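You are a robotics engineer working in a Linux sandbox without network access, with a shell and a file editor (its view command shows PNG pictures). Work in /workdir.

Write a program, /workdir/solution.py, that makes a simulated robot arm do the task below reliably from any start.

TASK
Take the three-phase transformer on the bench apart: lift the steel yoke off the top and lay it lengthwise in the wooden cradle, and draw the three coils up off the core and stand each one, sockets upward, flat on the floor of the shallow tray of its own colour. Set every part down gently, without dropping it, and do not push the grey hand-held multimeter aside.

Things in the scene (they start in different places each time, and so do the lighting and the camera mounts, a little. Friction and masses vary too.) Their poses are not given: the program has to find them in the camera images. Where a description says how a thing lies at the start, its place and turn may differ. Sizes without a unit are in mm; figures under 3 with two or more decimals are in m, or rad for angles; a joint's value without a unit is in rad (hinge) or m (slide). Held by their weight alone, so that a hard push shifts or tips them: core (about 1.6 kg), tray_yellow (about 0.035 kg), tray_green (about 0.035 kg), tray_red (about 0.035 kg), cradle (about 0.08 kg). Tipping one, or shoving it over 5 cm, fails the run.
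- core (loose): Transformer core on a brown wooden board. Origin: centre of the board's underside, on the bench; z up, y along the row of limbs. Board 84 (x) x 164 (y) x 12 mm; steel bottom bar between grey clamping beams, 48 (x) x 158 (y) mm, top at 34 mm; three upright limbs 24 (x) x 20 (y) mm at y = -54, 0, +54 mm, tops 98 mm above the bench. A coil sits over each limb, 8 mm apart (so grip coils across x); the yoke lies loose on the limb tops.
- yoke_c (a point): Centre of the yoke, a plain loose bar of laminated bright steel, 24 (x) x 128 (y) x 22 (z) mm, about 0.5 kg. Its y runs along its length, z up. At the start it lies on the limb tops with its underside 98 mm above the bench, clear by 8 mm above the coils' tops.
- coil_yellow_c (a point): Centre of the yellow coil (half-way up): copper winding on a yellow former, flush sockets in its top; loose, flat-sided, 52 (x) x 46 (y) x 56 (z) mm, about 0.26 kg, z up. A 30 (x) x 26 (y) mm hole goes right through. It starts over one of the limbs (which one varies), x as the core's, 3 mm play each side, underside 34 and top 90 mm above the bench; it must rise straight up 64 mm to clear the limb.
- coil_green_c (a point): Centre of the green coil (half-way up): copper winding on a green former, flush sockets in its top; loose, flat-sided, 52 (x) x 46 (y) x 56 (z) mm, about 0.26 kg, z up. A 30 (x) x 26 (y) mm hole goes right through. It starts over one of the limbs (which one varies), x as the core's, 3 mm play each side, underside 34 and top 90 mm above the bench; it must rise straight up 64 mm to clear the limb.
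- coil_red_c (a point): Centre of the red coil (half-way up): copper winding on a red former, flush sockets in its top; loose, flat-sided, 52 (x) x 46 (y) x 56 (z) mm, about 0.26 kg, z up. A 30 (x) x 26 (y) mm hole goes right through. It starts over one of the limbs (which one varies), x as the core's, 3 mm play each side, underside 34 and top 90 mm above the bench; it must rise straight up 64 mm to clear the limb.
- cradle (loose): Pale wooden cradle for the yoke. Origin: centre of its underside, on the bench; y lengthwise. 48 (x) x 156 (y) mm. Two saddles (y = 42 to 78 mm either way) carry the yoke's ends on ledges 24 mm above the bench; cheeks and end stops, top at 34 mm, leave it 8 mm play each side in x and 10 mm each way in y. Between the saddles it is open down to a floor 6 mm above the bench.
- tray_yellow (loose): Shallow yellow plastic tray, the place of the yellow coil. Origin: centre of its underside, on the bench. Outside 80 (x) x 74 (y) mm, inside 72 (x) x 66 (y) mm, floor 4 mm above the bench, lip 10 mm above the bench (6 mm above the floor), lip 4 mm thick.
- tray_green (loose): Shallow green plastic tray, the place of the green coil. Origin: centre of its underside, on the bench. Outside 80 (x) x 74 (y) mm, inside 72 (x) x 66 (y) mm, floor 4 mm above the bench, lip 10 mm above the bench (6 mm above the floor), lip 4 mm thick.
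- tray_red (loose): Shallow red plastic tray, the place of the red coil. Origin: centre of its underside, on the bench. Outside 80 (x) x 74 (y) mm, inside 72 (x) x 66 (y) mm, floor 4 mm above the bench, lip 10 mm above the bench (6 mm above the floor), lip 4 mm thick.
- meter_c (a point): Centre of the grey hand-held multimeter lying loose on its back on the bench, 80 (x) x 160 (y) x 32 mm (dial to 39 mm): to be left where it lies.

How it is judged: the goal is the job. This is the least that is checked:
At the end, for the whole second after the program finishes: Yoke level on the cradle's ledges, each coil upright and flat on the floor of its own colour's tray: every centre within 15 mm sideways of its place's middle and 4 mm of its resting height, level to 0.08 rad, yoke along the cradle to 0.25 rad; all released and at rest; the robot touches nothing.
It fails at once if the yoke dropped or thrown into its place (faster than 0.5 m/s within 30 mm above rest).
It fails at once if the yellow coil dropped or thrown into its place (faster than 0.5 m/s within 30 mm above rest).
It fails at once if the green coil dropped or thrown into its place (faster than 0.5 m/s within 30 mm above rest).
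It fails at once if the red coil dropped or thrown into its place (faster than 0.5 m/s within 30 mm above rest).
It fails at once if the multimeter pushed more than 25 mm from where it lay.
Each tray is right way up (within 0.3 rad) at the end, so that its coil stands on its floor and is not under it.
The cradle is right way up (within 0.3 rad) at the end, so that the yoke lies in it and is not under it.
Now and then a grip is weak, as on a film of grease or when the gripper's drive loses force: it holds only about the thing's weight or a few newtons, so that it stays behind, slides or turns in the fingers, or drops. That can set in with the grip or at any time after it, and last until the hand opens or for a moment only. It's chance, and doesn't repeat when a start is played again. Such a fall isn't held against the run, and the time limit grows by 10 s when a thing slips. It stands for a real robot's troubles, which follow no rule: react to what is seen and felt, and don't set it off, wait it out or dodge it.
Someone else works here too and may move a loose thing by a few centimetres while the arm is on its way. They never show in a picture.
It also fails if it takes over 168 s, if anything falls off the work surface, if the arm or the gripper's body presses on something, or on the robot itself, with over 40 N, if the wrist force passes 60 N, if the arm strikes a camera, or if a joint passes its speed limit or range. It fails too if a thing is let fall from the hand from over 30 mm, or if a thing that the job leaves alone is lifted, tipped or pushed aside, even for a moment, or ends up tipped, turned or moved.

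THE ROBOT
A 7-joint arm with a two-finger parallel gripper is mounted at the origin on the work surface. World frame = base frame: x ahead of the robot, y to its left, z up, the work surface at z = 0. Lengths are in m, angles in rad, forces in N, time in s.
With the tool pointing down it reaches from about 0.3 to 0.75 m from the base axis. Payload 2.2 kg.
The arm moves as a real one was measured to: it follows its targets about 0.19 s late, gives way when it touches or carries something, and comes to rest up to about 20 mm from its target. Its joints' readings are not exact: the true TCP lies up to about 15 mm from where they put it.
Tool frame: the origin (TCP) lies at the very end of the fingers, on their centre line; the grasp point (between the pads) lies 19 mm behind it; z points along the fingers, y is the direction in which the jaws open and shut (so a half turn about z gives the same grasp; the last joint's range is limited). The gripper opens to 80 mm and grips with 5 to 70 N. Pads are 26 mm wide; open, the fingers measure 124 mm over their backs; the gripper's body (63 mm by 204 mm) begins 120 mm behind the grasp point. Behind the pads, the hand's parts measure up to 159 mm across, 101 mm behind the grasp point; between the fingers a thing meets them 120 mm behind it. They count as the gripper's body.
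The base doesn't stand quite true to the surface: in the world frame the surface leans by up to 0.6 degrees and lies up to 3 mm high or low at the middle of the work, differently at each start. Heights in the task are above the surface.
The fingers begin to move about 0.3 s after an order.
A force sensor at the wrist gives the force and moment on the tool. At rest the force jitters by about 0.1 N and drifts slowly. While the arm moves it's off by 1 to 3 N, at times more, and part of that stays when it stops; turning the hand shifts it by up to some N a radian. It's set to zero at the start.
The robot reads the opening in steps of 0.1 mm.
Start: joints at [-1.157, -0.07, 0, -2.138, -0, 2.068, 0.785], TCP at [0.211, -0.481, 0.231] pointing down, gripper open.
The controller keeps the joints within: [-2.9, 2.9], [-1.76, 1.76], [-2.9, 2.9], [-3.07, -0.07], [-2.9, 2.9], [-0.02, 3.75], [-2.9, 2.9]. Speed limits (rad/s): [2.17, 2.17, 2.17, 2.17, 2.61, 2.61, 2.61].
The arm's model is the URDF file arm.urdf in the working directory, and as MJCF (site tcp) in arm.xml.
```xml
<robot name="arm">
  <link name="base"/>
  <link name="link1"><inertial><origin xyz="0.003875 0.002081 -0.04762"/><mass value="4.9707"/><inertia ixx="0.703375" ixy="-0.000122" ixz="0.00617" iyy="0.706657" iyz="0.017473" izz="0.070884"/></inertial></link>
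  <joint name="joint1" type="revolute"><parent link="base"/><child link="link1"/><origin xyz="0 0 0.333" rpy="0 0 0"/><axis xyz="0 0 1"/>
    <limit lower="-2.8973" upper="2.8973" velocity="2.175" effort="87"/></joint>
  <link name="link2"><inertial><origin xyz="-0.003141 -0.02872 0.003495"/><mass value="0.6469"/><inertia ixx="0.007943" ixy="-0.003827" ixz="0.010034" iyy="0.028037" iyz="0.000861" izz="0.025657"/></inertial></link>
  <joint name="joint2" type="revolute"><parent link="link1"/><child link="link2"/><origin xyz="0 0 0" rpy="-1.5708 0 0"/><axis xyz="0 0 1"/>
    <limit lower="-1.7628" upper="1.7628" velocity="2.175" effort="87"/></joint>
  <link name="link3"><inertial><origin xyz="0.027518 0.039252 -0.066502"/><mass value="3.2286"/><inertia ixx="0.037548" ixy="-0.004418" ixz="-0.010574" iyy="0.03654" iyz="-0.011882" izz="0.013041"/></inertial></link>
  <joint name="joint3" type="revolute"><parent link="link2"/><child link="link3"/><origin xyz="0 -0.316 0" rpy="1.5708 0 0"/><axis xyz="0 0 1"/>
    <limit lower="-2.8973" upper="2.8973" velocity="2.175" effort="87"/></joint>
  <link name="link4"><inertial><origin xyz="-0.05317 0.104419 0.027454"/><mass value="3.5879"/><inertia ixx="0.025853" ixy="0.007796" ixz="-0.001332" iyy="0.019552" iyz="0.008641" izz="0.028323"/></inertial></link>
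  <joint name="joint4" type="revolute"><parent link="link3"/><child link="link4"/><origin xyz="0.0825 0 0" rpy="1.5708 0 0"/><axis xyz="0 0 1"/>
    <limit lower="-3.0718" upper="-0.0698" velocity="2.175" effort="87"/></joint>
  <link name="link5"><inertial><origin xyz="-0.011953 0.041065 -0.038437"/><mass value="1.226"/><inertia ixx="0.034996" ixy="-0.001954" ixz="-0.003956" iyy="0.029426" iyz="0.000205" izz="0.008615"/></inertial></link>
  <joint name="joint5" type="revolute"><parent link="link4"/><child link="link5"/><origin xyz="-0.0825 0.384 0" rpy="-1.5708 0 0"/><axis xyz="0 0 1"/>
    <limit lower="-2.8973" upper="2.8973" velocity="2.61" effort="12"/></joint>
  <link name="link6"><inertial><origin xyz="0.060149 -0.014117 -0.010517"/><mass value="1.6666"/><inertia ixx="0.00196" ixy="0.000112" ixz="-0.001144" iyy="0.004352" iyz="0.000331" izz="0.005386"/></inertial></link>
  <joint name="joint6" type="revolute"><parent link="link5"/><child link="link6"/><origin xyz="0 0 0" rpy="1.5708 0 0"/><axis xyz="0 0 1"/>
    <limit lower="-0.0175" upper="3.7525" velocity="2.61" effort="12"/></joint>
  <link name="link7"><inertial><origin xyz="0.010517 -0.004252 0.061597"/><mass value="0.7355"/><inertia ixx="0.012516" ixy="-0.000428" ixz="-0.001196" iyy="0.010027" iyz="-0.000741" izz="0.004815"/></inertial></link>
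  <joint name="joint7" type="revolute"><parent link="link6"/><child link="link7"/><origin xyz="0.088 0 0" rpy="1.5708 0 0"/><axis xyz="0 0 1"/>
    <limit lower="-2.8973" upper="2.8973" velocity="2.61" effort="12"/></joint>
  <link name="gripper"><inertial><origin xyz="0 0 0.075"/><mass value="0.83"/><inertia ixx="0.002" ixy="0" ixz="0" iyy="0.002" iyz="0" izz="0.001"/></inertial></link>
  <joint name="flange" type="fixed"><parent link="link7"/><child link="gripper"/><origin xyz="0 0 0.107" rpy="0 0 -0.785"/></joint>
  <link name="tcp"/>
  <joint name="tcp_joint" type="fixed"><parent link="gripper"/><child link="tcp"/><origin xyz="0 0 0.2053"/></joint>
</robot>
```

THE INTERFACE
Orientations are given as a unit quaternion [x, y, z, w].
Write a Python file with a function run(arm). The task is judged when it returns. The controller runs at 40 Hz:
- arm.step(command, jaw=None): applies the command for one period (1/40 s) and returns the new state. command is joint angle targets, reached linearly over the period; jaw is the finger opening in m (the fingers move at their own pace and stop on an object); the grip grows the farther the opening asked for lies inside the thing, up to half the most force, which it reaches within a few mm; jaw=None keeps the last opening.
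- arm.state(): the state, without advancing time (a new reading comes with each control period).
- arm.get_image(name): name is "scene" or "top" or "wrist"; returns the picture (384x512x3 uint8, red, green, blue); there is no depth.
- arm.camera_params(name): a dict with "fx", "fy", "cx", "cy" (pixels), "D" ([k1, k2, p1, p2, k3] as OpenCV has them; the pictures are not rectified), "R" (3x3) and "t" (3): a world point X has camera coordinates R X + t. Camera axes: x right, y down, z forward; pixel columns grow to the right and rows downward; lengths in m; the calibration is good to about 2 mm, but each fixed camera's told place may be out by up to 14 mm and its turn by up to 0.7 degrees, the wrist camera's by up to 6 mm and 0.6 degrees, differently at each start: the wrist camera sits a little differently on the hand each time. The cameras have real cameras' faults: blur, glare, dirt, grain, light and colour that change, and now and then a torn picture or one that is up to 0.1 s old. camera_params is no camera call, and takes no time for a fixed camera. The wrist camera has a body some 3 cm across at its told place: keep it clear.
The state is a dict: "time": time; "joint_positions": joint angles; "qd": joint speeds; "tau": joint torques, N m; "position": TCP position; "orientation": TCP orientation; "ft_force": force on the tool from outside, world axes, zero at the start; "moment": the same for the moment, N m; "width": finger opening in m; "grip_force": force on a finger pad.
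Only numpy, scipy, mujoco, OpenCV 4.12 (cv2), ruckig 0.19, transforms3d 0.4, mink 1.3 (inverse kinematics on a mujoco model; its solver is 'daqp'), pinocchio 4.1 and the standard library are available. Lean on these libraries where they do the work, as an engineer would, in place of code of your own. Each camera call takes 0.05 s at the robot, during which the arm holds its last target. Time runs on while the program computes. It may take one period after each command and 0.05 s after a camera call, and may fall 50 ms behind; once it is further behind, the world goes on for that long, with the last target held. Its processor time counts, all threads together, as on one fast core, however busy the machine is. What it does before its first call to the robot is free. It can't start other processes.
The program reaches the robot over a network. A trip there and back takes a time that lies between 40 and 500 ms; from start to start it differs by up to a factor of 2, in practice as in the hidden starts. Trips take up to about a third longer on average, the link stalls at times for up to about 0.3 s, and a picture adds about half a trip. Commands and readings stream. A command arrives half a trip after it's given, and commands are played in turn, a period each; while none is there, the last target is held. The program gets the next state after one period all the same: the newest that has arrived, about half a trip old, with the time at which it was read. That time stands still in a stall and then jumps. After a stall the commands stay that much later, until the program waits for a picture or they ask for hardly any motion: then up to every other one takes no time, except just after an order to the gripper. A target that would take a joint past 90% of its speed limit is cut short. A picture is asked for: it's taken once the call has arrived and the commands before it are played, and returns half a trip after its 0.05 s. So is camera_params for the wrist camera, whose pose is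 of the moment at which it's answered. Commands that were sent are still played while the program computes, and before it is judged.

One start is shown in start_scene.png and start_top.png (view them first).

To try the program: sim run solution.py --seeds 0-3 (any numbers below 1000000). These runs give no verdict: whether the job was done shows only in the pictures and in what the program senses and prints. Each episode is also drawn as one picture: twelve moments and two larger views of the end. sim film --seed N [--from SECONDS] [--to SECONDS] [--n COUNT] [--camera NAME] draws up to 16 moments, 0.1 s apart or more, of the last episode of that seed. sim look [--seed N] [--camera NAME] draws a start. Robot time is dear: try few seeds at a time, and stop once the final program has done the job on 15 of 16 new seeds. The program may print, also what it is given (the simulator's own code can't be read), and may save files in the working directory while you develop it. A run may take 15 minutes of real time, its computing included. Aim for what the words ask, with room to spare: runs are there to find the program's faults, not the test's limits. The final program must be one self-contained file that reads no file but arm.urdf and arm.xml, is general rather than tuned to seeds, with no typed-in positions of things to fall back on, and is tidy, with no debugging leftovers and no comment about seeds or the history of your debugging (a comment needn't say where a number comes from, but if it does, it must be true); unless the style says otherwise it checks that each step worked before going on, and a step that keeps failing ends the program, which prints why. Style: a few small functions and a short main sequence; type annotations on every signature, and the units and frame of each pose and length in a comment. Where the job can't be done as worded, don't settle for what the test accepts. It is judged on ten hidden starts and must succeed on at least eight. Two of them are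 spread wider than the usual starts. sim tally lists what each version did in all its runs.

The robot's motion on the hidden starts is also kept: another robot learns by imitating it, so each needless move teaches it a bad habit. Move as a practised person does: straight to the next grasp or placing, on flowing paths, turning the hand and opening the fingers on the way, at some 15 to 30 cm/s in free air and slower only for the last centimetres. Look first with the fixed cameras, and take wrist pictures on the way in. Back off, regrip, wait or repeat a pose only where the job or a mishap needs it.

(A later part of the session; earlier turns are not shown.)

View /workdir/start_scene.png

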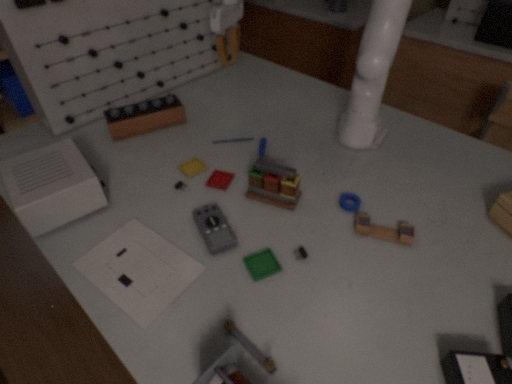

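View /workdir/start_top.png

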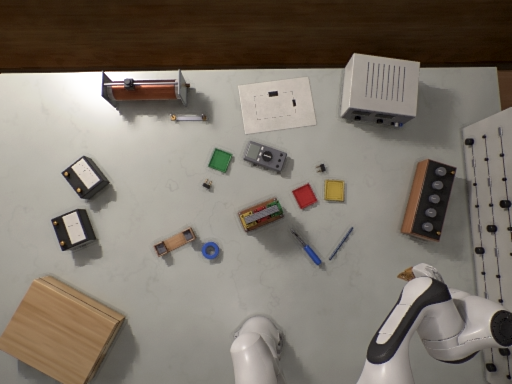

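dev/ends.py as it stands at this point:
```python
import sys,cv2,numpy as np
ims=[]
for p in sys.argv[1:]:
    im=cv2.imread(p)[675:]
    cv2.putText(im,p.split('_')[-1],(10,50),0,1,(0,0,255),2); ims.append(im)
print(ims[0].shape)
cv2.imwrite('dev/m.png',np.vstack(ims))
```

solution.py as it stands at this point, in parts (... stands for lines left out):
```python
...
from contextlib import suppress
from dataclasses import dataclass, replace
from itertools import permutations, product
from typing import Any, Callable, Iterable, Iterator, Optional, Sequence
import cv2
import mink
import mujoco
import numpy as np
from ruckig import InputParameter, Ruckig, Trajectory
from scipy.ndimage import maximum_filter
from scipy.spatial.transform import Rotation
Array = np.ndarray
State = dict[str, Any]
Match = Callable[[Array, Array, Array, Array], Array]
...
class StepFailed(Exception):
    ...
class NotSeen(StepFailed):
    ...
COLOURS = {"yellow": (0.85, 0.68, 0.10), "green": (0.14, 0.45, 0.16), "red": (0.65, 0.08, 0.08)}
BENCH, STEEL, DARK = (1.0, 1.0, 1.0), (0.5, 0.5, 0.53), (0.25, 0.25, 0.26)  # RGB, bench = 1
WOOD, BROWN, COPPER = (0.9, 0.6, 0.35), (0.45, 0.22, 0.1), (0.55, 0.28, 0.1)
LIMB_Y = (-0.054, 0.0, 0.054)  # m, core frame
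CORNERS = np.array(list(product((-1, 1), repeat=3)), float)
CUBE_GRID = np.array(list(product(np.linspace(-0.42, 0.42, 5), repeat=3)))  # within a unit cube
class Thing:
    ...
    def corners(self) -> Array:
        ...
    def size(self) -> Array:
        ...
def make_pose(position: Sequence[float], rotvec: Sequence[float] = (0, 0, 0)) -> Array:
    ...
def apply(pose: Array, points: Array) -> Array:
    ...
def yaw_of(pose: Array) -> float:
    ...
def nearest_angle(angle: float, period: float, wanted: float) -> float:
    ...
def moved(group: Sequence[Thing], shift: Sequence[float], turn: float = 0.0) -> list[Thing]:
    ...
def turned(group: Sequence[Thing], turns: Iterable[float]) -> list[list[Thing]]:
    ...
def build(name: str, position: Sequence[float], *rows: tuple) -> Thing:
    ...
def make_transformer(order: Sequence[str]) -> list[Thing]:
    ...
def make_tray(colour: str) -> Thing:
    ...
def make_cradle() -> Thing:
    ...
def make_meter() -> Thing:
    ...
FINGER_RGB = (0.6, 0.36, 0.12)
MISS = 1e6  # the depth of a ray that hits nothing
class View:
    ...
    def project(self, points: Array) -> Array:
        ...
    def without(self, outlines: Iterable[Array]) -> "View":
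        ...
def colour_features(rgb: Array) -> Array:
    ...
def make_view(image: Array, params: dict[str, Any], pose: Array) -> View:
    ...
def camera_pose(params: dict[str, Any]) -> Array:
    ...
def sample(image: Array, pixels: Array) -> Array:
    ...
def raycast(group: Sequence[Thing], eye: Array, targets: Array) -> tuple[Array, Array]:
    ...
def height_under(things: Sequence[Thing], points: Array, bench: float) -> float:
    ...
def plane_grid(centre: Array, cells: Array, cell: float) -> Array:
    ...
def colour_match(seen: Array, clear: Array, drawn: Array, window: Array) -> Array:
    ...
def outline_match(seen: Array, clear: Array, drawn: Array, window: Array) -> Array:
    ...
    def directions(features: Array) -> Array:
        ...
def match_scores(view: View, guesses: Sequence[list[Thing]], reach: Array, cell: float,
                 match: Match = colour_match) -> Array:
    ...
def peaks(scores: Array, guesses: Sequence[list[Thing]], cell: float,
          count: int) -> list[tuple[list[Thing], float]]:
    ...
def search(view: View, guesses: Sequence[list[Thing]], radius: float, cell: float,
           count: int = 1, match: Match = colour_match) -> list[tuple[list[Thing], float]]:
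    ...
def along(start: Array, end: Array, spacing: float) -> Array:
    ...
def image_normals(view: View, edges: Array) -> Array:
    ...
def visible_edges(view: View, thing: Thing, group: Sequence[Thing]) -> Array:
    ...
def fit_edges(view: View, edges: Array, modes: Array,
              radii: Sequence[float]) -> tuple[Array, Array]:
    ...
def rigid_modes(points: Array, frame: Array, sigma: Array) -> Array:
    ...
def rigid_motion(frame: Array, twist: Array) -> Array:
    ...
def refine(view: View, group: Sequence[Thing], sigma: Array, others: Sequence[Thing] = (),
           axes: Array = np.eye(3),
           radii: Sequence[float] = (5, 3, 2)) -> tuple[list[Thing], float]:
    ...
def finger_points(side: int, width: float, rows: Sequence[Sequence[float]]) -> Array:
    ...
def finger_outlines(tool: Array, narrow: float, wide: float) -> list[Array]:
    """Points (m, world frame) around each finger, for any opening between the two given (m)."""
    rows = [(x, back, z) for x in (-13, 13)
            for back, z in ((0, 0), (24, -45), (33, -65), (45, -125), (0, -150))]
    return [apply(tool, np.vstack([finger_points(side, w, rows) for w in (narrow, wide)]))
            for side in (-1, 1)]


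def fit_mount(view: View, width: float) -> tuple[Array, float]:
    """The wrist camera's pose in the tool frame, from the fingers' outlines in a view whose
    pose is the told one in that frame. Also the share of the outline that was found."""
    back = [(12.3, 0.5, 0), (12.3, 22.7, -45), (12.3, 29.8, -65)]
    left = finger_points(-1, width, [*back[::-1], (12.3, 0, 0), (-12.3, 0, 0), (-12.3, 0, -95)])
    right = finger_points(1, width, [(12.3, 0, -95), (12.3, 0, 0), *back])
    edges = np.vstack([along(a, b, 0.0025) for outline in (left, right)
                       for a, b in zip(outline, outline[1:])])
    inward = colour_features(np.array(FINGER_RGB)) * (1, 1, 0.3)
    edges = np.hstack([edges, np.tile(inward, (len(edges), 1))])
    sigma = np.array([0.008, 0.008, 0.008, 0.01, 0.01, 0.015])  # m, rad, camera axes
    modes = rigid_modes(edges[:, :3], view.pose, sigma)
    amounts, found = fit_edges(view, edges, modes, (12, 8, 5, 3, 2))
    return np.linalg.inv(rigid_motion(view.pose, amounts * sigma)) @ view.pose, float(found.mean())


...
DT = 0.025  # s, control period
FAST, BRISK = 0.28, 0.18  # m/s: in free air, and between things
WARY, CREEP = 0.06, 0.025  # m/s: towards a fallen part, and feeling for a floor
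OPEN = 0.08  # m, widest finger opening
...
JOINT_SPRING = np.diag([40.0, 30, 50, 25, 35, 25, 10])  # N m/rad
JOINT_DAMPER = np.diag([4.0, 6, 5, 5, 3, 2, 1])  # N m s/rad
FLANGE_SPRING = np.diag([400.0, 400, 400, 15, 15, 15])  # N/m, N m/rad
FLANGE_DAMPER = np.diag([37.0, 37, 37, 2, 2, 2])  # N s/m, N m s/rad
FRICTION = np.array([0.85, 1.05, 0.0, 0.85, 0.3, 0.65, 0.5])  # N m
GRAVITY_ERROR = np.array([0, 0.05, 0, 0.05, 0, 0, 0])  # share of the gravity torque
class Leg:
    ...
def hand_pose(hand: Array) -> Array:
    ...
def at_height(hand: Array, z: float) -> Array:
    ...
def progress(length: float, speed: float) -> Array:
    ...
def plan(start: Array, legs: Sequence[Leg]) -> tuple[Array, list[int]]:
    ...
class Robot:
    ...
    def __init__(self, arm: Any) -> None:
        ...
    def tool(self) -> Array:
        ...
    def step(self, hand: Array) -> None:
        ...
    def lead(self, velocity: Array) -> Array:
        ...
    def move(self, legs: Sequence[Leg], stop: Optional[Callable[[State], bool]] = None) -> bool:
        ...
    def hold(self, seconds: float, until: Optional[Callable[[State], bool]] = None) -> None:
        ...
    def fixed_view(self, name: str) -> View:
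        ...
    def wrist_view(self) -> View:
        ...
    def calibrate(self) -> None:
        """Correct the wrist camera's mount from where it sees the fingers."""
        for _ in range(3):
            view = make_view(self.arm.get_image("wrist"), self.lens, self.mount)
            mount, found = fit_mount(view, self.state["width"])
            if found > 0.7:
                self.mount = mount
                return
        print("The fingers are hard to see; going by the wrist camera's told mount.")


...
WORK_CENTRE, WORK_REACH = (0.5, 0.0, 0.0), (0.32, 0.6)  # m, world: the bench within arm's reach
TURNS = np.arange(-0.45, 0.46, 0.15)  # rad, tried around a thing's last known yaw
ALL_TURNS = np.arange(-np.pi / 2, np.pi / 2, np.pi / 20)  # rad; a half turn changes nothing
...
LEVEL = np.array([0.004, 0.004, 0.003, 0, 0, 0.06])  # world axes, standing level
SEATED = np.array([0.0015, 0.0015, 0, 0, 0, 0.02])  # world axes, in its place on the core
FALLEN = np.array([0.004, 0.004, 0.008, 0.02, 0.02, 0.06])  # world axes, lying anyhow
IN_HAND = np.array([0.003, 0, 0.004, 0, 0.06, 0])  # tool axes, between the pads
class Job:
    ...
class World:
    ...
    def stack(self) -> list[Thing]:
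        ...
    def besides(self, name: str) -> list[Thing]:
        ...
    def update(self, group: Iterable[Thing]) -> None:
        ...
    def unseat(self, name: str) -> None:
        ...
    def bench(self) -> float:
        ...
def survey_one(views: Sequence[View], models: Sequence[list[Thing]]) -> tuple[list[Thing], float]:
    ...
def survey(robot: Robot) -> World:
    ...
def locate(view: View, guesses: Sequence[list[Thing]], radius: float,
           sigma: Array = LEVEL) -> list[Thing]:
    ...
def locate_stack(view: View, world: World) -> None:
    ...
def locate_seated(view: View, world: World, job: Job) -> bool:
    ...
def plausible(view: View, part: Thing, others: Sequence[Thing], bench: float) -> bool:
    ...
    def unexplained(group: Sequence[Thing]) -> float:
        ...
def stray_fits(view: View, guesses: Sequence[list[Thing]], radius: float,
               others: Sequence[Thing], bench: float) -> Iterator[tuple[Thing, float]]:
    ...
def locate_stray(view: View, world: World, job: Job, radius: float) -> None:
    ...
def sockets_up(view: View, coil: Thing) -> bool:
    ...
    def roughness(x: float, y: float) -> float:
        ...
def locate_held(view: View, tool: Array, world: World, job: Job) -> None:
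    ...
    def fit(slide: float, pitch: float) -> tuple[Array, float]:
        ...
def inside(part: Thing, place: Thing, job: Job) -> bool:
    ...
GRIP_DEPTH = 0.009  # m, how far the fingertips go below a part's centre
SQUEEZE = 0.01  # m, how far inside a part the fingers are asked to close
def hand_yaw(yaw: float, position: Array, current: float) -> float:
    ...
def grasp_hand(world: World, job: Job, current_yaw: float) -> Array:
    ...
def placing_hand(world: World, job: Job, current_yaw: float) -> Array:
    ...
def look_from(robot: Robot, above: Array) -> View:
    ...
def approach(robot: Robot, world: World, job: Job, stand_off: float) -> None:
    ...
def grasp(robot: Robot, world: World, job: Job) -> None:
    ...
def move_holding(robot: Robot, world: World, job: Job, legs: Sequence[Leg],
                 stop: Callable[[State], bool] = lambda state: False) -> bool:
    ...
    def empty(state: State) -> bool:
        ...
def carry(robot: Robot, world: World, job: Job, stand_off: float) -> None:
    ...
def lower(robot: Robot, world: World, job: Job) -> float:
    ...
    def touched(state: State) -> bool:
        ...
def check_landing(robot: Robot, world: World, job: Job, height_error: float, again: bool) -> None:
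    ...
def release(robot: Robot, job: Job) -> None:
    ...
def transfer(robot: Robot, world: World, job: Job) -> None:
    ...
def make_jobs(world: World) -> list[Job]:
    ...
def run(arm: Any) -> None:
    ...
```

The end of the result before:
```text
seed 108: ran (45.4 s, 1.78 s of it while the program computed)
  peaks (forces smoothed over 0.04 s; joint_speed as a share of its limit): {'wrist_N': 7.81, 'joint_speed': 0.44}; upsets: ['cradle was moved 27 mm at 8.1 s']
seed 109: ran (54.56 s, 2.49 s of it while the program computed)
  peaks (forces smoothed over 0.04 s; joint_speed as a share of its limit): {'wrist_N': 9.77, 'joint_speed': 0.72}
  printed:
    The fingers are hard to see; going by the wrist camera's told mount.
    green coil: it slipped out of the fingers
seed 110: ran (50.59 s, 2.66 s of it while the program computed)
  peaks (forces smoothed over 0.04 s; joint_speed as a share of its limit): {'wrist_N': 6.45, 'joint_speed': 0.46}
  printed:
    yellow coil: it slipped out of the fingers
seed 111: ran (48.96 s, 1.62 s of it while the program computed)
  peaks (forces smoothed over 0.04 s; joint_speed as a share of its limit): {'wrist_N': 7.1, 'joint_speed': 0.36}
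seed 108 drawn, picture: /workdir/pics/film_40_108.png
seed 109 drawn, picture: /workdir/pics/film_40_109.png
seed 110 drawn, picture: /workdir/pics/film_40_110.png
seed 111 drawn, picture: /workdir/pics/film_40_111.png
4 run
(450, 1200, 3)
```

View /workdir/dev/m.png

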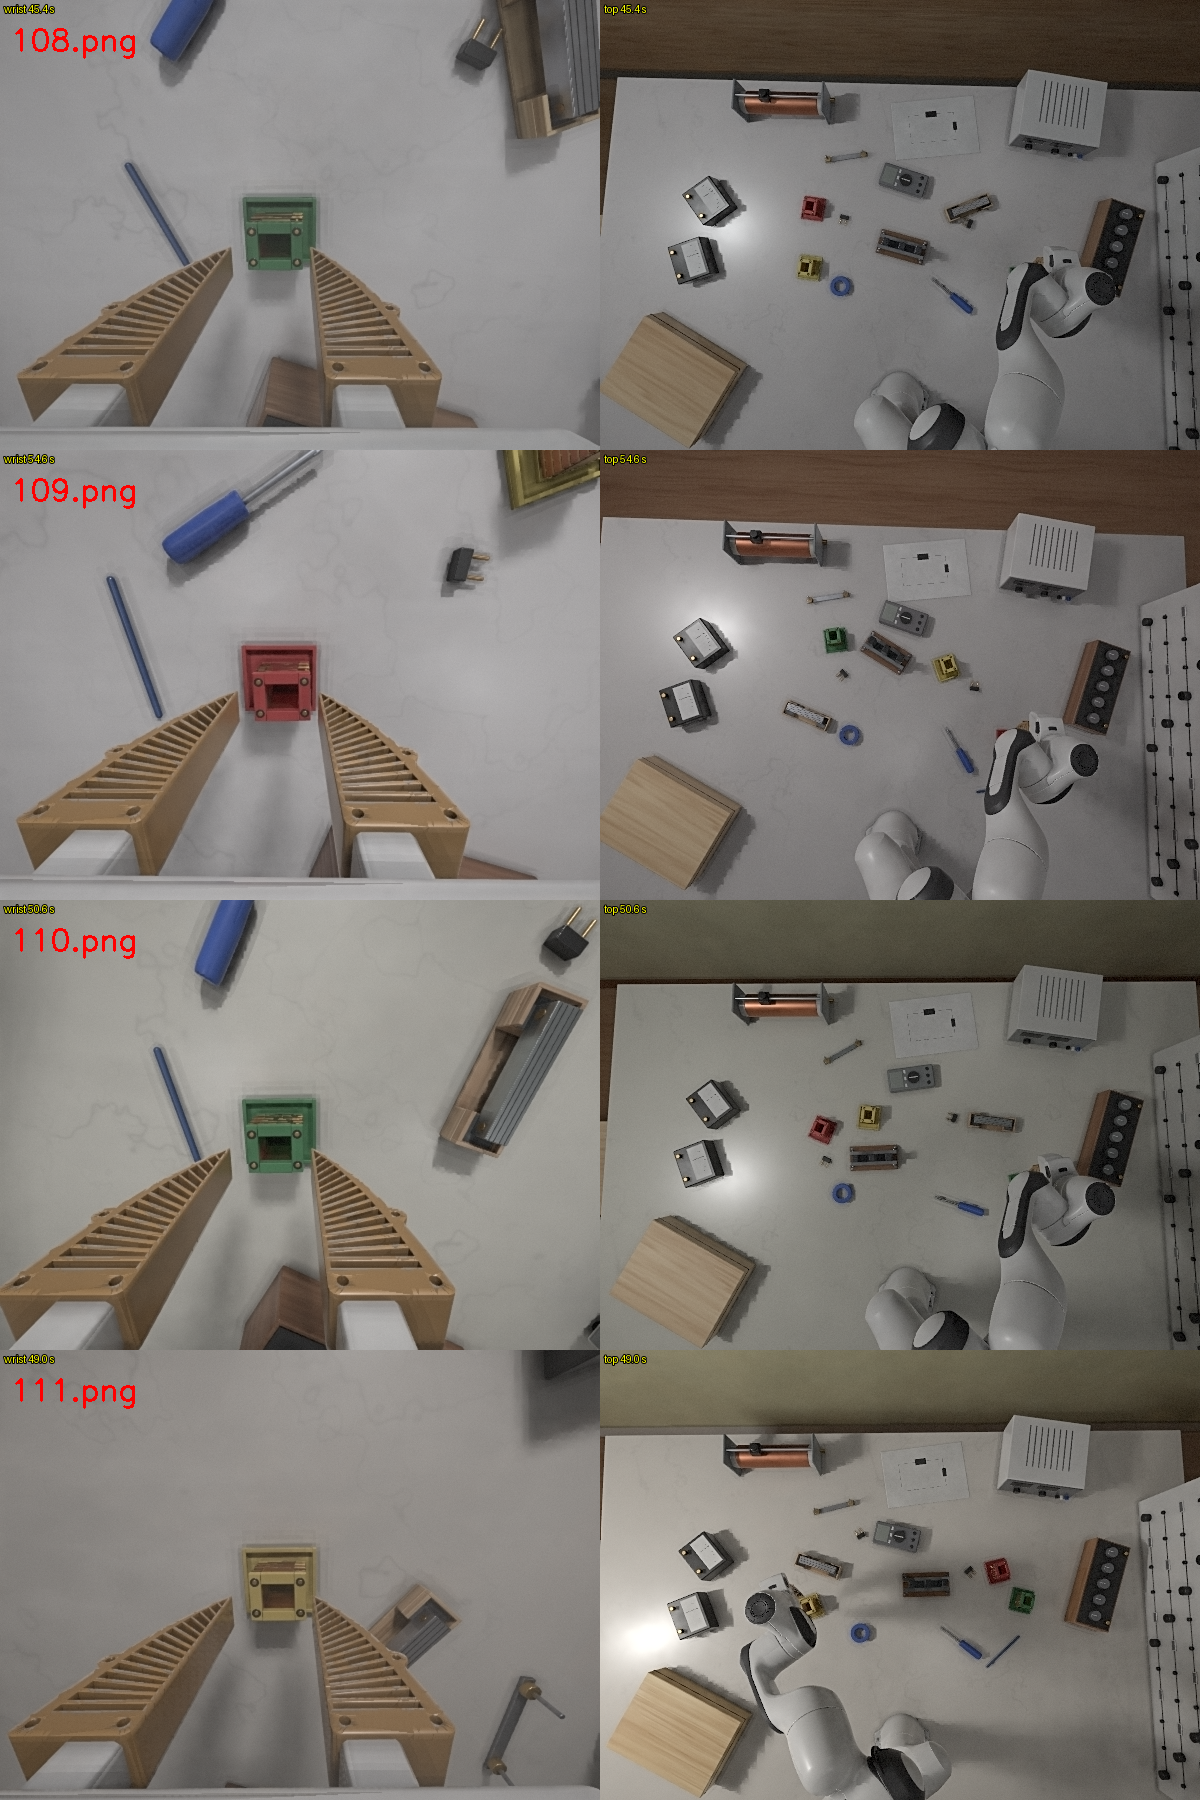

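```bash
cd /workdir && cat > dev/cap2.py <<'E'
import pickle
def run(arm):
    s=arm.state(); p=arm.camera_params("wrist")
    ims=[arm.get_image("wrist") for _ in range(2)]
    pickle.dump((s,p,ims),open("data/cal109.pk","wb"))
E
sim run dev/cap2.py --seeds 109; ls data | head -50; sim film --seed 109 --help 2>&1 | head -3
```

View /workdir/pics/film_40_109.png

```text
seed 109: ran (2.67 s)
  peaks (forces smoothed over 0.04 s; joint_speed as a share of its limit): {'wrist_N': 0.07, 'joint_speed': 0.0}
1 run
c0_1245.pkl
c0_1245.png
c1_1244.pkl
c1_1244.png
cal109.pk
ex1.pkl
old
r082346_8844.pkl
r082437_8846.pkl
r082443_8845.pkl
stray_15401_6.pkl
stray_15401_7.pkl
stray_15402_6.pkl
stray_15402_7.pkl
stray_15404_10.pkl
stray_15404_5.pkl
stray_15405_10.pkl
stray_15405_11.pkl
stray_15405_5.pkl
stray_15405_9.pkl
stray_835_5.pkl
stray_835_6.pkl
stray_837_5.pkl
stray_837_6.pkl
stray_839_5.pkl
stray_839_6.pkl
stray_8844_10.pkl
stray_8844_11.pkl
stray_8844_12.pkl
stray_8844_13.pkl
stray_8844_14.pkl
stray_8844_5.pkl
stray_8844_6.pkl
stray_8844_7.pkl
stray_8844_8.pkl
stray_8844_9.pkl
stray_8845_17.pkl
stray_8845_18.pkl
stray_8845_19.pkl
stray_8845_20.pkl
stray_8845_5.pkl
stray_8845_6.pkl
stray_8846_16.pkl
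stray_8846_17.pkl
stray_8846_18.pkl
stray_8846_19.pkl
stray_8846_20.pkl
top_10.png
top_11.png
top_12.png
usage: sim film [-h] [--seed SEED] [--from START] [--to STOP] [--n N]
                [--camera CAMERA]
```

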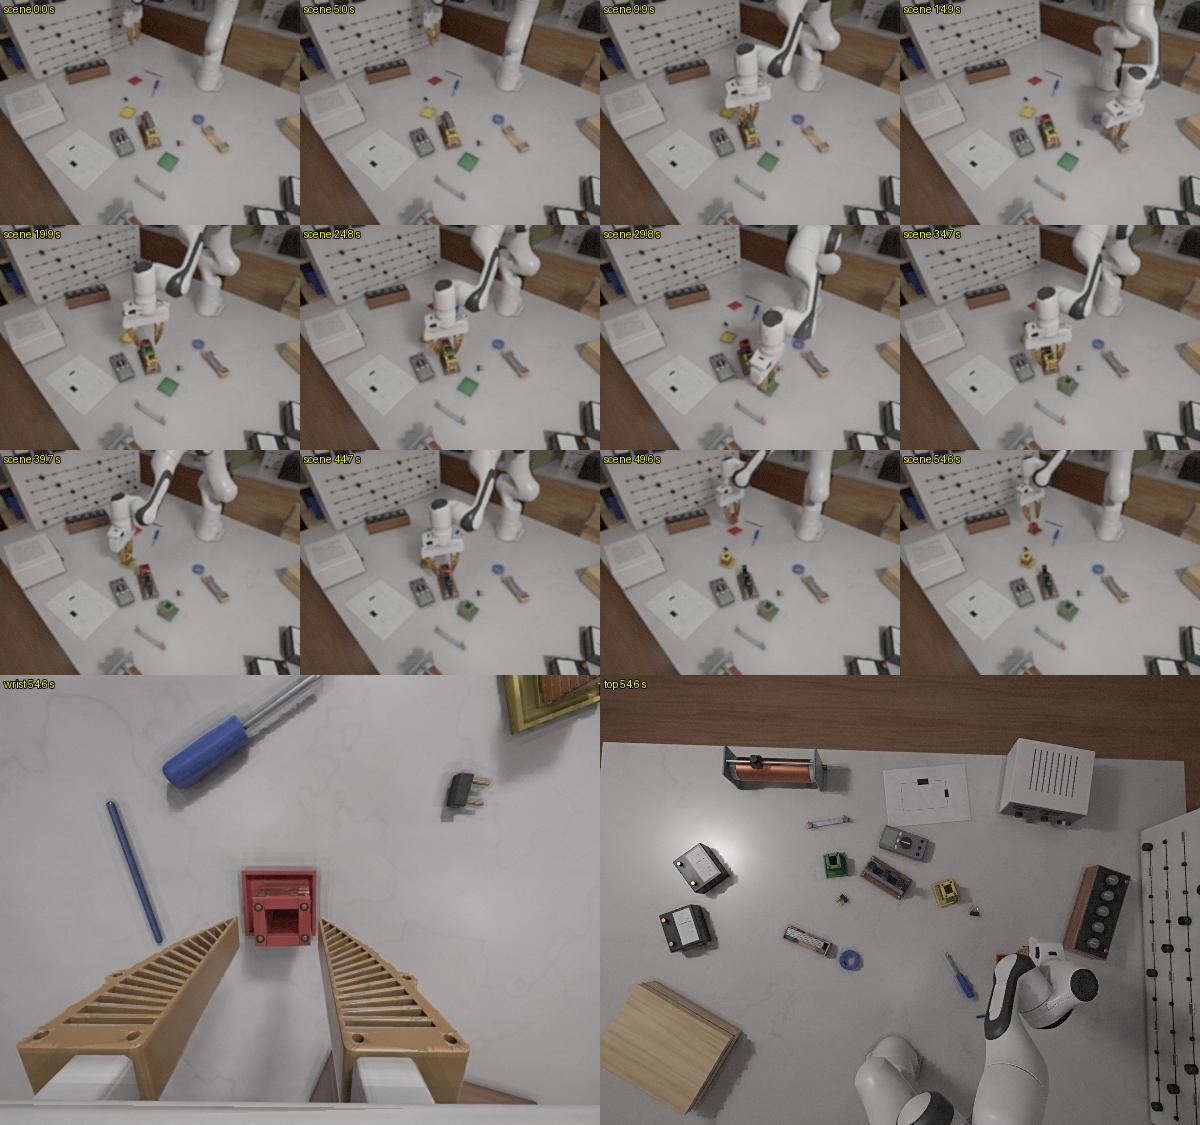

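```bash
cd /workdir && cat > dev/cal.py <<'E'
import pickle,sys,numpy as np,cv2
sys.path.insert(0,'.')
import solution as S
from scipy.spatial.transform import Rotation
s,p,ims=pickle.load(open('data/cal109.pk','rb'))
tool=S.make_pose(s['position'],Rotation.from_quat(s['orientation']).as_rotvec())
m=np.linalg.inv(tool)@S.camera_pose(p)
out=[]
for im in ims:
    v=S.make_view(im,p,m)
    mm,f=S.fit_mount(v,s['width'])
    d=np.linalg.inv(m)@mm
    print(f,d[:3,3]*1e3,np.degrees(Rotation.from_matrix(d[:3,:3]).as_rotvec()))
    big=cv2.resize(cv2.undistort(im,v.intrinsics,np.asarray(p['D']))[...,::-1],None,fx=2,fy=2)
    back = [(12.3, 0.5, 0), (12.3, 22.7, -45), (12.3, 29.8, -65)]
    w=s['width']
    left = S.finger_points(-1, w, [*back[::-1], (12.3, 0, 0), (-12.3, 0, 0), (-12.3, 0, -95)])
    right = S.finger_points(1, w, [(12.3, 0, -95), (12.3, 0, 0), *back])
    for pose,c in((m,(255,0,0)),(mm,(0,255,0))):
        vv=S.replace(v,pose=pose)
        for o in(left,right): cv2.polylines(big,[(vv.project(o)*2+.5).astype(np.int32)],False,c,1)
    out.append(big)
cv2.imwrite('dev/m.png',out[0])
E
OMP_NUM_THREADS=1 python dev/cal.py; ls data/old | head -40; sed -n 1,60p dev/rec.py
```

View /workdir/dev/m.png

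```text
0.6666666666666666 [ -2.65124835   2.01217295 -10.43794294] [-0.10025701 -0.2040871   0.29193551]
0.6737588652482269 [-2.85906881  1.88683452 -9.87670914] [-0.12515964 -0.17790106  0.25305366]
r080150_5530.pkl
r080154_5529.pkl
r080530_9256.pkl
r080607_9251.pkl
r080609_9253.pkl
r080616_9254.pkl
r080756_15405.pkl
r080808_15402.pkl
r080817_15401.pkl
r080817_15404.pkl
r081024_20444.pkl
r081029_20447.pkl
r081030_20443.pkl
r081030_20445.pkl
r081148_23641.pkl
r081150_23956.pkl
r081152_23900.pkl
r081155_23903.pkl
r081725_835.pkl
r081747_837.pkl
r081754_839.pkl
r081846_836.pkl
stray_15401_10.pkl
stray_15401_6.pkl
stray_15401_7.pkl
stray_15401_8.pkl
stray_15401_9.pkl
stray_15402_10.pkl
stray_15402_6.pkl
stray_15402_7.pkl
stray_15402_8.pkl
stray_15402_9.pkl
stray_15404_10.pkl
stray_15404_5.pkl
stray_15405_10.pkl
stray_15405_11.pkl
stray_15405_5.pkl
stray_15405_9.pkl
stray_835_10.pkl
stray_835_11.pkl
import sys,os,pickle,time,hashlib,traceback
sys.path.insert(0,'/workdir')
import numpy as np
import solution as S
np.set_printoptions(precision=1,suppress=True,linewidth=200)
class Rec:
    def __init__(s,a):s.a=a;s.steps=[];s.ims=[];s.fits=[]
    def state(s):return s.a.state()
    def camera_params(s,n):return s.a.camera_params(n)
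    def step(s,q,j=None):
        st=s.a.step(q,j);s.steps.append((np.array(q),j,st,s.robot.hand.copy()));return st
    def get_image(s,n):
        im=s.a.get_image(n);s.ims.append((n,im,s.a.state(),len(s.steps),None if n=='wrist' else s.a.camera_params(n)));return im
def run(arm):
    r=Rec(arm)
    oi=S.Robot.__init__
    def init(self,a):r.robot=self;oi(self,a)
    S.Robot.__init__=init
    orf=S.refine
    def refine(view,group,*a,**k):
        g,q=orf(view,group,*a,**k)
        r.fits.append((len(r.ims)-1,view.pose,view.intrinsics,np.packbits(view.clear>.5),[(t.name,t.boxes,t.pose) for t in g],q,[t.pose for t in group]));return g,q
    S.refine=refine
    if hasattr(sys.modules[__name__],'hook'):hook(r)
    try:S.run(r)
    except Exception:traceback.print_exc(file=sys.stdout)
    tag=os.environ.get('SEED') or f"{time.strftime('%H%M%S')}_{os.getpid()}"
    print('log',tag)
    pickle.dump((r.steps,r.ims,r.fits,r.robot.mount,r.robot.lens),open(f'/workdir/data/r{tag}.pkl','wb'))
```

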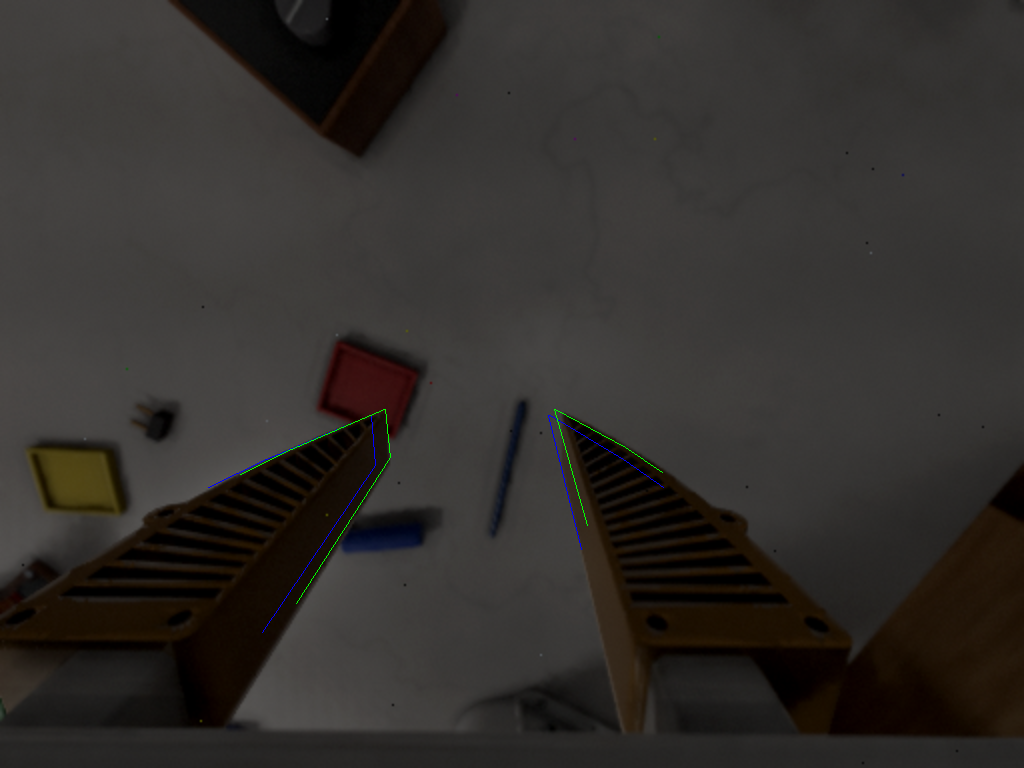

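```bash
cd /workdir && cat > dev/cal2.py <<'E'
import pickle,sys,glob,numpy as np,cv2
sys.path.insert(0,'.')
import solution as S
from scipy.spatial.transform import Rotation
np.set_printoptions(precision=1,suppress=True,linewidth=200)
s,p,ims=pickle.load(open('data/cal109.pk','rb'))
cases=[('109',s,p,ims[0])]
for f in sorted(glob.glob('data/old/r*.pkl')+glob.glob('data/r*.pkl')):
    st,im,fi,m,lens=pickle.load(open(f,'rb'))
    w=[i for i in im if i[0]=='wrist'][0]
    cases.append((f[-16:],w[2],lens,w[1]))
pickle.dump(cases,open('data/calcases.pk','wb'))
def fit(view,width,both):
    back = [(12.3, 0.5, 0), (12.3, 22.7, -45), (12.3, 29.8, -65)]
    rows=[*back[::-1], (12.3, 0, 0), (-12.3, 0, 0), (-12.3, 0, -95)]
    left = S.finger_points(-1, width, rows)
    right = S.finger_points(1, width, rows[::-1] if both else [(12.3, 0, -95), (12.3, 0, 0), *back])
    edges = np.vstack([S.along(a, b, 0.0025) for o in (left, right) for a, b in zip(o, o[1:])])
    inward = S.colour_features(np.array(S.FINGER_RGB)) * (1, 1, 0.3)
    edges = np.hstack([edges, np.tile(inward, (len(edges), 1))])
    sigma = np.array([0.008, 0.008, 0.008, 0.01, 0.01, 0.015])
    modes = S.rigid_modes(edges[:, :3], view.pose, sigma)
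    a, found = S.fit_edges(view, edges, modes, (12, 8, 5, 3, 2))
    return np.linalg.inv(S.rigid_motion(view.pose, a * sigma)) @ view.pose, float(found.mean())
for n,s,p,im in cases:
    tool=S.make_pose(s['position'],Rotation.from_quat(s['orientation']).as_rotvec())
    m=np.linalg.inv(tool)@S.camera_pose(p)
    v=S.make_view(im,p,m); o=f'{n:18} told {m[:3,3]*1e3}'
    g=np.array([0,0,0.05]); 
    for both in(0,1):
        mm,f=fit(v,s['width'],both)
        o+=f' | {f:.2f} d {(mm-m)[:3,3]*1e3} at {(S.apply(mm@np.linalg.inv(m),g)-g)*1e3}'
    print(o)
E
OMP_NUM_THREADS=1 python dev/cal2.py
```

```text
109                told [  78.3   23.5 -183.9] | 0.67 d [  0.8  -2.6 -10.6] at [  0.6  -3.6 -10.8] | 0.91 d [-1.3 -5.6 -0.9] at [-1.8 -6.4 -1.1]
r080150_5530.pkl   told [  78.3   23.6 -183.9] | 0.99 d [ 4.8 -1.  -3.8] at [ 4.6 -0.8 -3.9] | 1.00 d [ 4.7 -1.5 -2.1] at [ 4.2 -1.5 -2.3]
r080154_5529.pkl   told [  78.3   23.6 -183.9] | 0.95 d [ 2.5  3.8 -1.3] at [ 2.6  4.3 -1.2] | 0.83 d [-0.7 -0.8 13.7] at [-0.7 -0.1 13.7]
r080530_9256.pkl   told [  78.3   23.6 -183.9] | 1.00 d [-3.  -1.5 -6.2] at [-3.9 -1.3 -6.5] | 1.00 d [-3.6 -2.2 -3.5] at [-4.6 -2.1 -3.8]
r080607_9251.pkl   told [  78.3   23.6 -183.9] | 0.99 d [-0.  -0.6  0.3] at [-0.   0.   0.3] | 1.00 d [-0.3 -1.1  1.9] at [-0.4 -0.5  1.9]
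r080609_9253.pkl   told [  78.3   23.5 -183.9] | 0.97 d [-0.4 -0.1 -6.4] at [-0.6  0.  -6.5] | 0.97 d [-0.6 -0.5 -5. ] at [-0.9 -0.5 -5.1]
r080616_9254.pkl   told [  78.3   23.6 -183.9] | 0.95 d [ 0.5 -1.9  1.7] at [ 1.  -1.6  1.8] | 0.63 d [-0.7 -4.5  9.8] at [-0.8 -4.4  9.8]
080756_15405.pkl   told [  78.3   23.6 -183.9] | 1.00 d [-3.  -1.5 -6.2] at [-3.9 -1.3 -6.5] | 1.00 d [-3.6 -2.2 -3.5] at [-4.6 -2.1 -3.8]
080808_15402.pkl   told [  78.4   23.5 -183.9] | 0.87 d [ 1.   1.5 -2.6] at [ 1.3  1.6 -2.4] | 0.67 d [-3.5 -3.9 17.1] at [-3.2 -4.  17.2]
080817_15401.pkl   told [  78.3   23.6 -183.9] | 0.95 d [ 0.5 -1.9  1.7] at [ 1.  -1.6  1.8] | 0.63 d [-0.7 -4.5  9.8] at [-0.8 -4.4  9.8]
080817_15404.pkl   told [  78.3   23.5 -183.9] | 0.94 d [ 1.6  2.2 -0.5] at [ 1.7  1.8 -0.5] | 0.71 d [-2.9 -2.6 15.1] at [-2.4 -3.1 15.2]
081024_20444.pkl   told [  78.3   23.5 -183.9] | 0.78 d [ 1.6 -0.9 -5.7] at [ 1.3 -1.  -5.8] | 1.00 d [ 0.3 -3.   1. ] at [-0.3 -3.   0.9]
081029_20447.pkl   told [  78.3   23.5 -183.9] | 0.94 d [ 1.6  2.2 -0.5] at [ 1.7  1.8 -0.5] | 0.71 d [-2.9 -2.6 15.1] at [-2.4 -3.1 15.2]
081030_20443.pkl   told [  78.4   23.5 -183.9] | 0.87 d [ 1.   1.5 -2.6] at [ 1.3  1.6 -2.4] | 0.67 d [-3.5 -3.9 17.1] at [-3.2 -4.  17.2]
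081030_20445.pkl   told [  78.3   23.6 -183.9] | 1.00 d [ 3.4  3.2 -3.7] at [ 3.5  3.9 -3.6] | 0.84 d [ 0.3 -1.1 11.1] at [ 0.2 -0.8 11.1]
081148_23641.pkl   told [  78.3   23.5 -183.9] | 0.96 d [ 4.8 -1.  -5.2] at [ 5.2 -1.9 -5.2] | 0.99 d [ 4.6 -1.5 -3.1] at [ 4.8 -2.8 -3.1]
081150_23956.pkl   told [  78.3   23.6 -183.9] | 0.78 d [ 3.1 -0.2 -3.6] at [ 3.3 -0.2 -3.6] | 1.00 d [ 2.5 -2.   0.9] at [ 2.4 -1.6  0.9]
081152_23900.pkl   told [  78.3   23.6 -183.9] | 1.00 d [-1.6  0.2  1.5] at [-1.8  0.9  1.5] | 1.00 d [-2.  -0.4  3.5] at [-2.2  0.3  3.5]
081155_23903.pkl   told [  78.3   23.5 -183.9] | 0.77 d [ 1.3 -1.2 -4. ] at [ 1.5 -1.8 -4.1] | 1.00 d [ 0.3 -3.1  2.1] at [-0.  -3.8  1.9]
/r081725_835.pkl   told [  78.4   23.5 -183.9] | 0.94 d [-1.1  5.4  2. ] at [-0.3  5.9  2.3] | 0.75 d [-4.5  0.9 17.3] at [-4.   1.4 17.4]
/r081747_837.pkl   told [  78.3   23.5 -183.9] | 0.98 d [3.2 1.2 0.4] at [3.7 1.2 0.6] | 1.00 d [3.  0.7 2.6] at [3.2 0.4 2.6]
/r081754_839.pkl   told [  78.3   23.5 -183.9] | 0.99 d [ 3.6 -0.9  1.3] at [ 3.8 -0.6  1.4] | 1.00 d [ 3.4 -1.5  3.8] at [ 3.2 -1.4  3.7]
/r081846_836.pkl   told [  78.3   23.6 -183.9] | 0.97 d [-3.2  1.3  0.7] at [-3.4  0.8  0.6] | 0.61 d [-9.2 -4.  18.9] at [-8.8 -4.4 19. ]
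r082346_8844.pkl   told [  78.3   23.5 -183.9] | 0.99 d [-1.1  0.5 -2.4] at [-1.4 -0.3 -2.6] | 0.99 d [-1.6 -0.4  0. ] at [-1.9 -1.  -0.1]
r082437_8846.pkl   told [  78.3   23.6 -183.9] | 0.99 d [ 2.2  2.4 -3.1] at [ 1.4  2.9 -3.4] | 0.76 d [-2.6 -1.8 11.3] at [-2.7 -1.3 11.3]
r082443_8845.pkl   told [  78.3   23.6 -183.9] | 0.95 d [ 0.1 -0.3 -0.3] at [ 0.2  0.  -0.3] | 0.97 d [-0.3 -0.9  1.7] at [-0.3 -0.6  1.8]
```

```bash
cd /workdir && python - <<'E'
s=open('solution.py').read()
a=s.index('def fit_mount'); b=s.index('    edges = np.vstack([along(a, b, 0.0025)')
s=s[:a]+'''def fit_mount(view: View, width: float, pad_shows: bool) -> tuple[Array, float]:
    """The wrist camera's pose in the tool frame, from the fingers' outlines in a view whose
    pose is the told one in that frame. Also the share of the outline that was found.
    The camera sits nearly in line with the right finger's pad, which may show or not."""
    side = [(12.3, 29.8, -65), (12.3, 22.7, -45), (12.3, 0.5, 0), (12.3, 0, 0)]  # mm
    with_pad, without_pad = [*side, (-12.3, 0, 0), (-12.3, 0, -95)], [*side, (12.3, 0, -95)]
    left = finger_points(-1, width, with_pad)
    right = finger_points(1, width, with_pad if pad_shows else without_pad)[::-1]
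'''+s[b:]
s=s.replace('''            mount, found = fit_mount(view, self.state["width"])
            if found > 0.7:''','''            fits = [fit_mount(view, self.state["width"], pad_shows) for pad_shows in (False, True)]
            mount, found = max(fits, key=lambda fit: fit[1])
            if found > 0.75:''')
open('solution.py','w').write(s)
E
awk 'length>100' solution.py
OMP_NUM_THREADS=1 python - <<'E'
import pickle,numpy as np,solution as S
from scipy.spatial.transform import Rotation
np.set_printoptions(precision=1,suppress=True)
for n,s,p,im in pickle.load(open('data/calcases.pk','rb')):
    tool=S.make_pose(s['position'],Rotation.from_quat(s['orientation']).as_rotvec())
    m=np.linalg.inv(tool)@S.camera_pose(p); v=S.make_view(im,p,m)
    mm,f=max([S.fit_mount(v,s['width'],b) for b in(False,True)],key=lambda x:x[1])
    print(n,round(f,2),(mm-m)[:3,3]*1e3)
E
python -m pyflakes solution.py 2>&1 | head
```

```text
109 0.91 [-1.3 -5.6 -0.9]
r080150_5530.pkl 1.0 [ 4.7 -1.5 -2.1]
r080154_5529.pkl 0.95 [ 2.5  3.8 -1.3]
r080530_9256.pkl 1.0 [-3.  -1.5 -6.2]
r080607_9251.pkl 1.0 [-0.3 -1.1  1.9]
r080609_9253.pkl 0.97 [-0.6 -0.5 -5. ]
r080616_9254.pkl 0.95 [ 0.5 -1.9  1.7]
080756_15405.pkl 1.0 [-3.  -1.5 -6.2]
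080808_15402.pkl 0.87 [ 1.   1.5 -2.6]
080817_15401.pkl 0.95 [ 0.5 -1.9  1.7]
080817_15404.pkl 0.94 [ 1.6  2.2 -0.5]
081024_20444.pkl 1.0 [ 0.3 -3.   1. ]
081029_20447.pkl 0.94 [ 1.6  2.2 -0.5]
081030_20443.pkl 0.87 [ 1.   1.5 -2.6]
081030_20445.pkl 1.0 [ 3.4  3.2 -3.7]
081148_23641.pkl 0.99 [ 4.6 -1.5 -3.1]
081150_23956.pkl 1.0 [ 2.5 -2.   0.9]
081152_23900.pkl 1.0 [-1.6  0.2  1.5]
081155_23903.pkl 1.0 [ 0.3 -3.1  2.1]
/r081725_835.pkl 0.94 [-1.1  5.4  2. ]
/r081747_837.pkl 1.0 [3.  0.7 2.6]
/r081754_839.pkl 1.0 [ 3.4 -1.5  3.8]
/r081846_836.pkl 0.97 [-3.2  1.3  0.7]
r082346_8844.pkl 0.99 [-1.6 -0.4  0. ]
r082437_8846.pkl 0.99 [ 2.2  2.4 -3.1]
r082443_8845.pkl 0.97 [-0.3 -0.9  1.7]
```

```bash
cd /workdir && sim run solution.py --seeds 200-203 && python dev/ends.py pics/film_*_20[0-3].png
```

View /workdir/dev/m.png

```text
seed 200: ran (46.37 s, 1.91 s of it while the program computed)
  peaks (forces smoothed over 0.04 s; joint_speed as a share of its limit): {'wrist_N': 7.34, 'joint_speed': 0.69}
seed 201: ran (50.41 s, 1.9 s of it while the program computed)
  peaks (forces smoothed over 0.04 s; joint_speed as a share of its limit): {'wrist_N': 8.28, 'joint_speed': 0.56}
seed 202: ran (49.23 s, 2.17 s of it while the program computed)
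  peaks (forces smoothed over 0.04 s; joint_speed as a share of its limit): {'wrist_N': 8.81, 'joint_speed': 0.36}
seed 203: ran (47.2 s, 2.06 s of it while the program computed)
  peaks (forces smoothed over 0.04 s; joint_speed as a share of its limit): {'wrist_N': 12.48, 'joint_speed': 0.53}; upsets: ['cradle was moved 23 mm at 9.8 s']
seed 200 drawn, picture: /workdir/pics/film_45_200.png
seed 201 drawn, picture: /workdir/pics/film_45_201.png
seed 202 drawn, picture: /workdir/pics/film_45_202.png
seed 203 drawn, picture: /workdir/pics/film_45_203.png
4 run
(450, 1200, 3)
```

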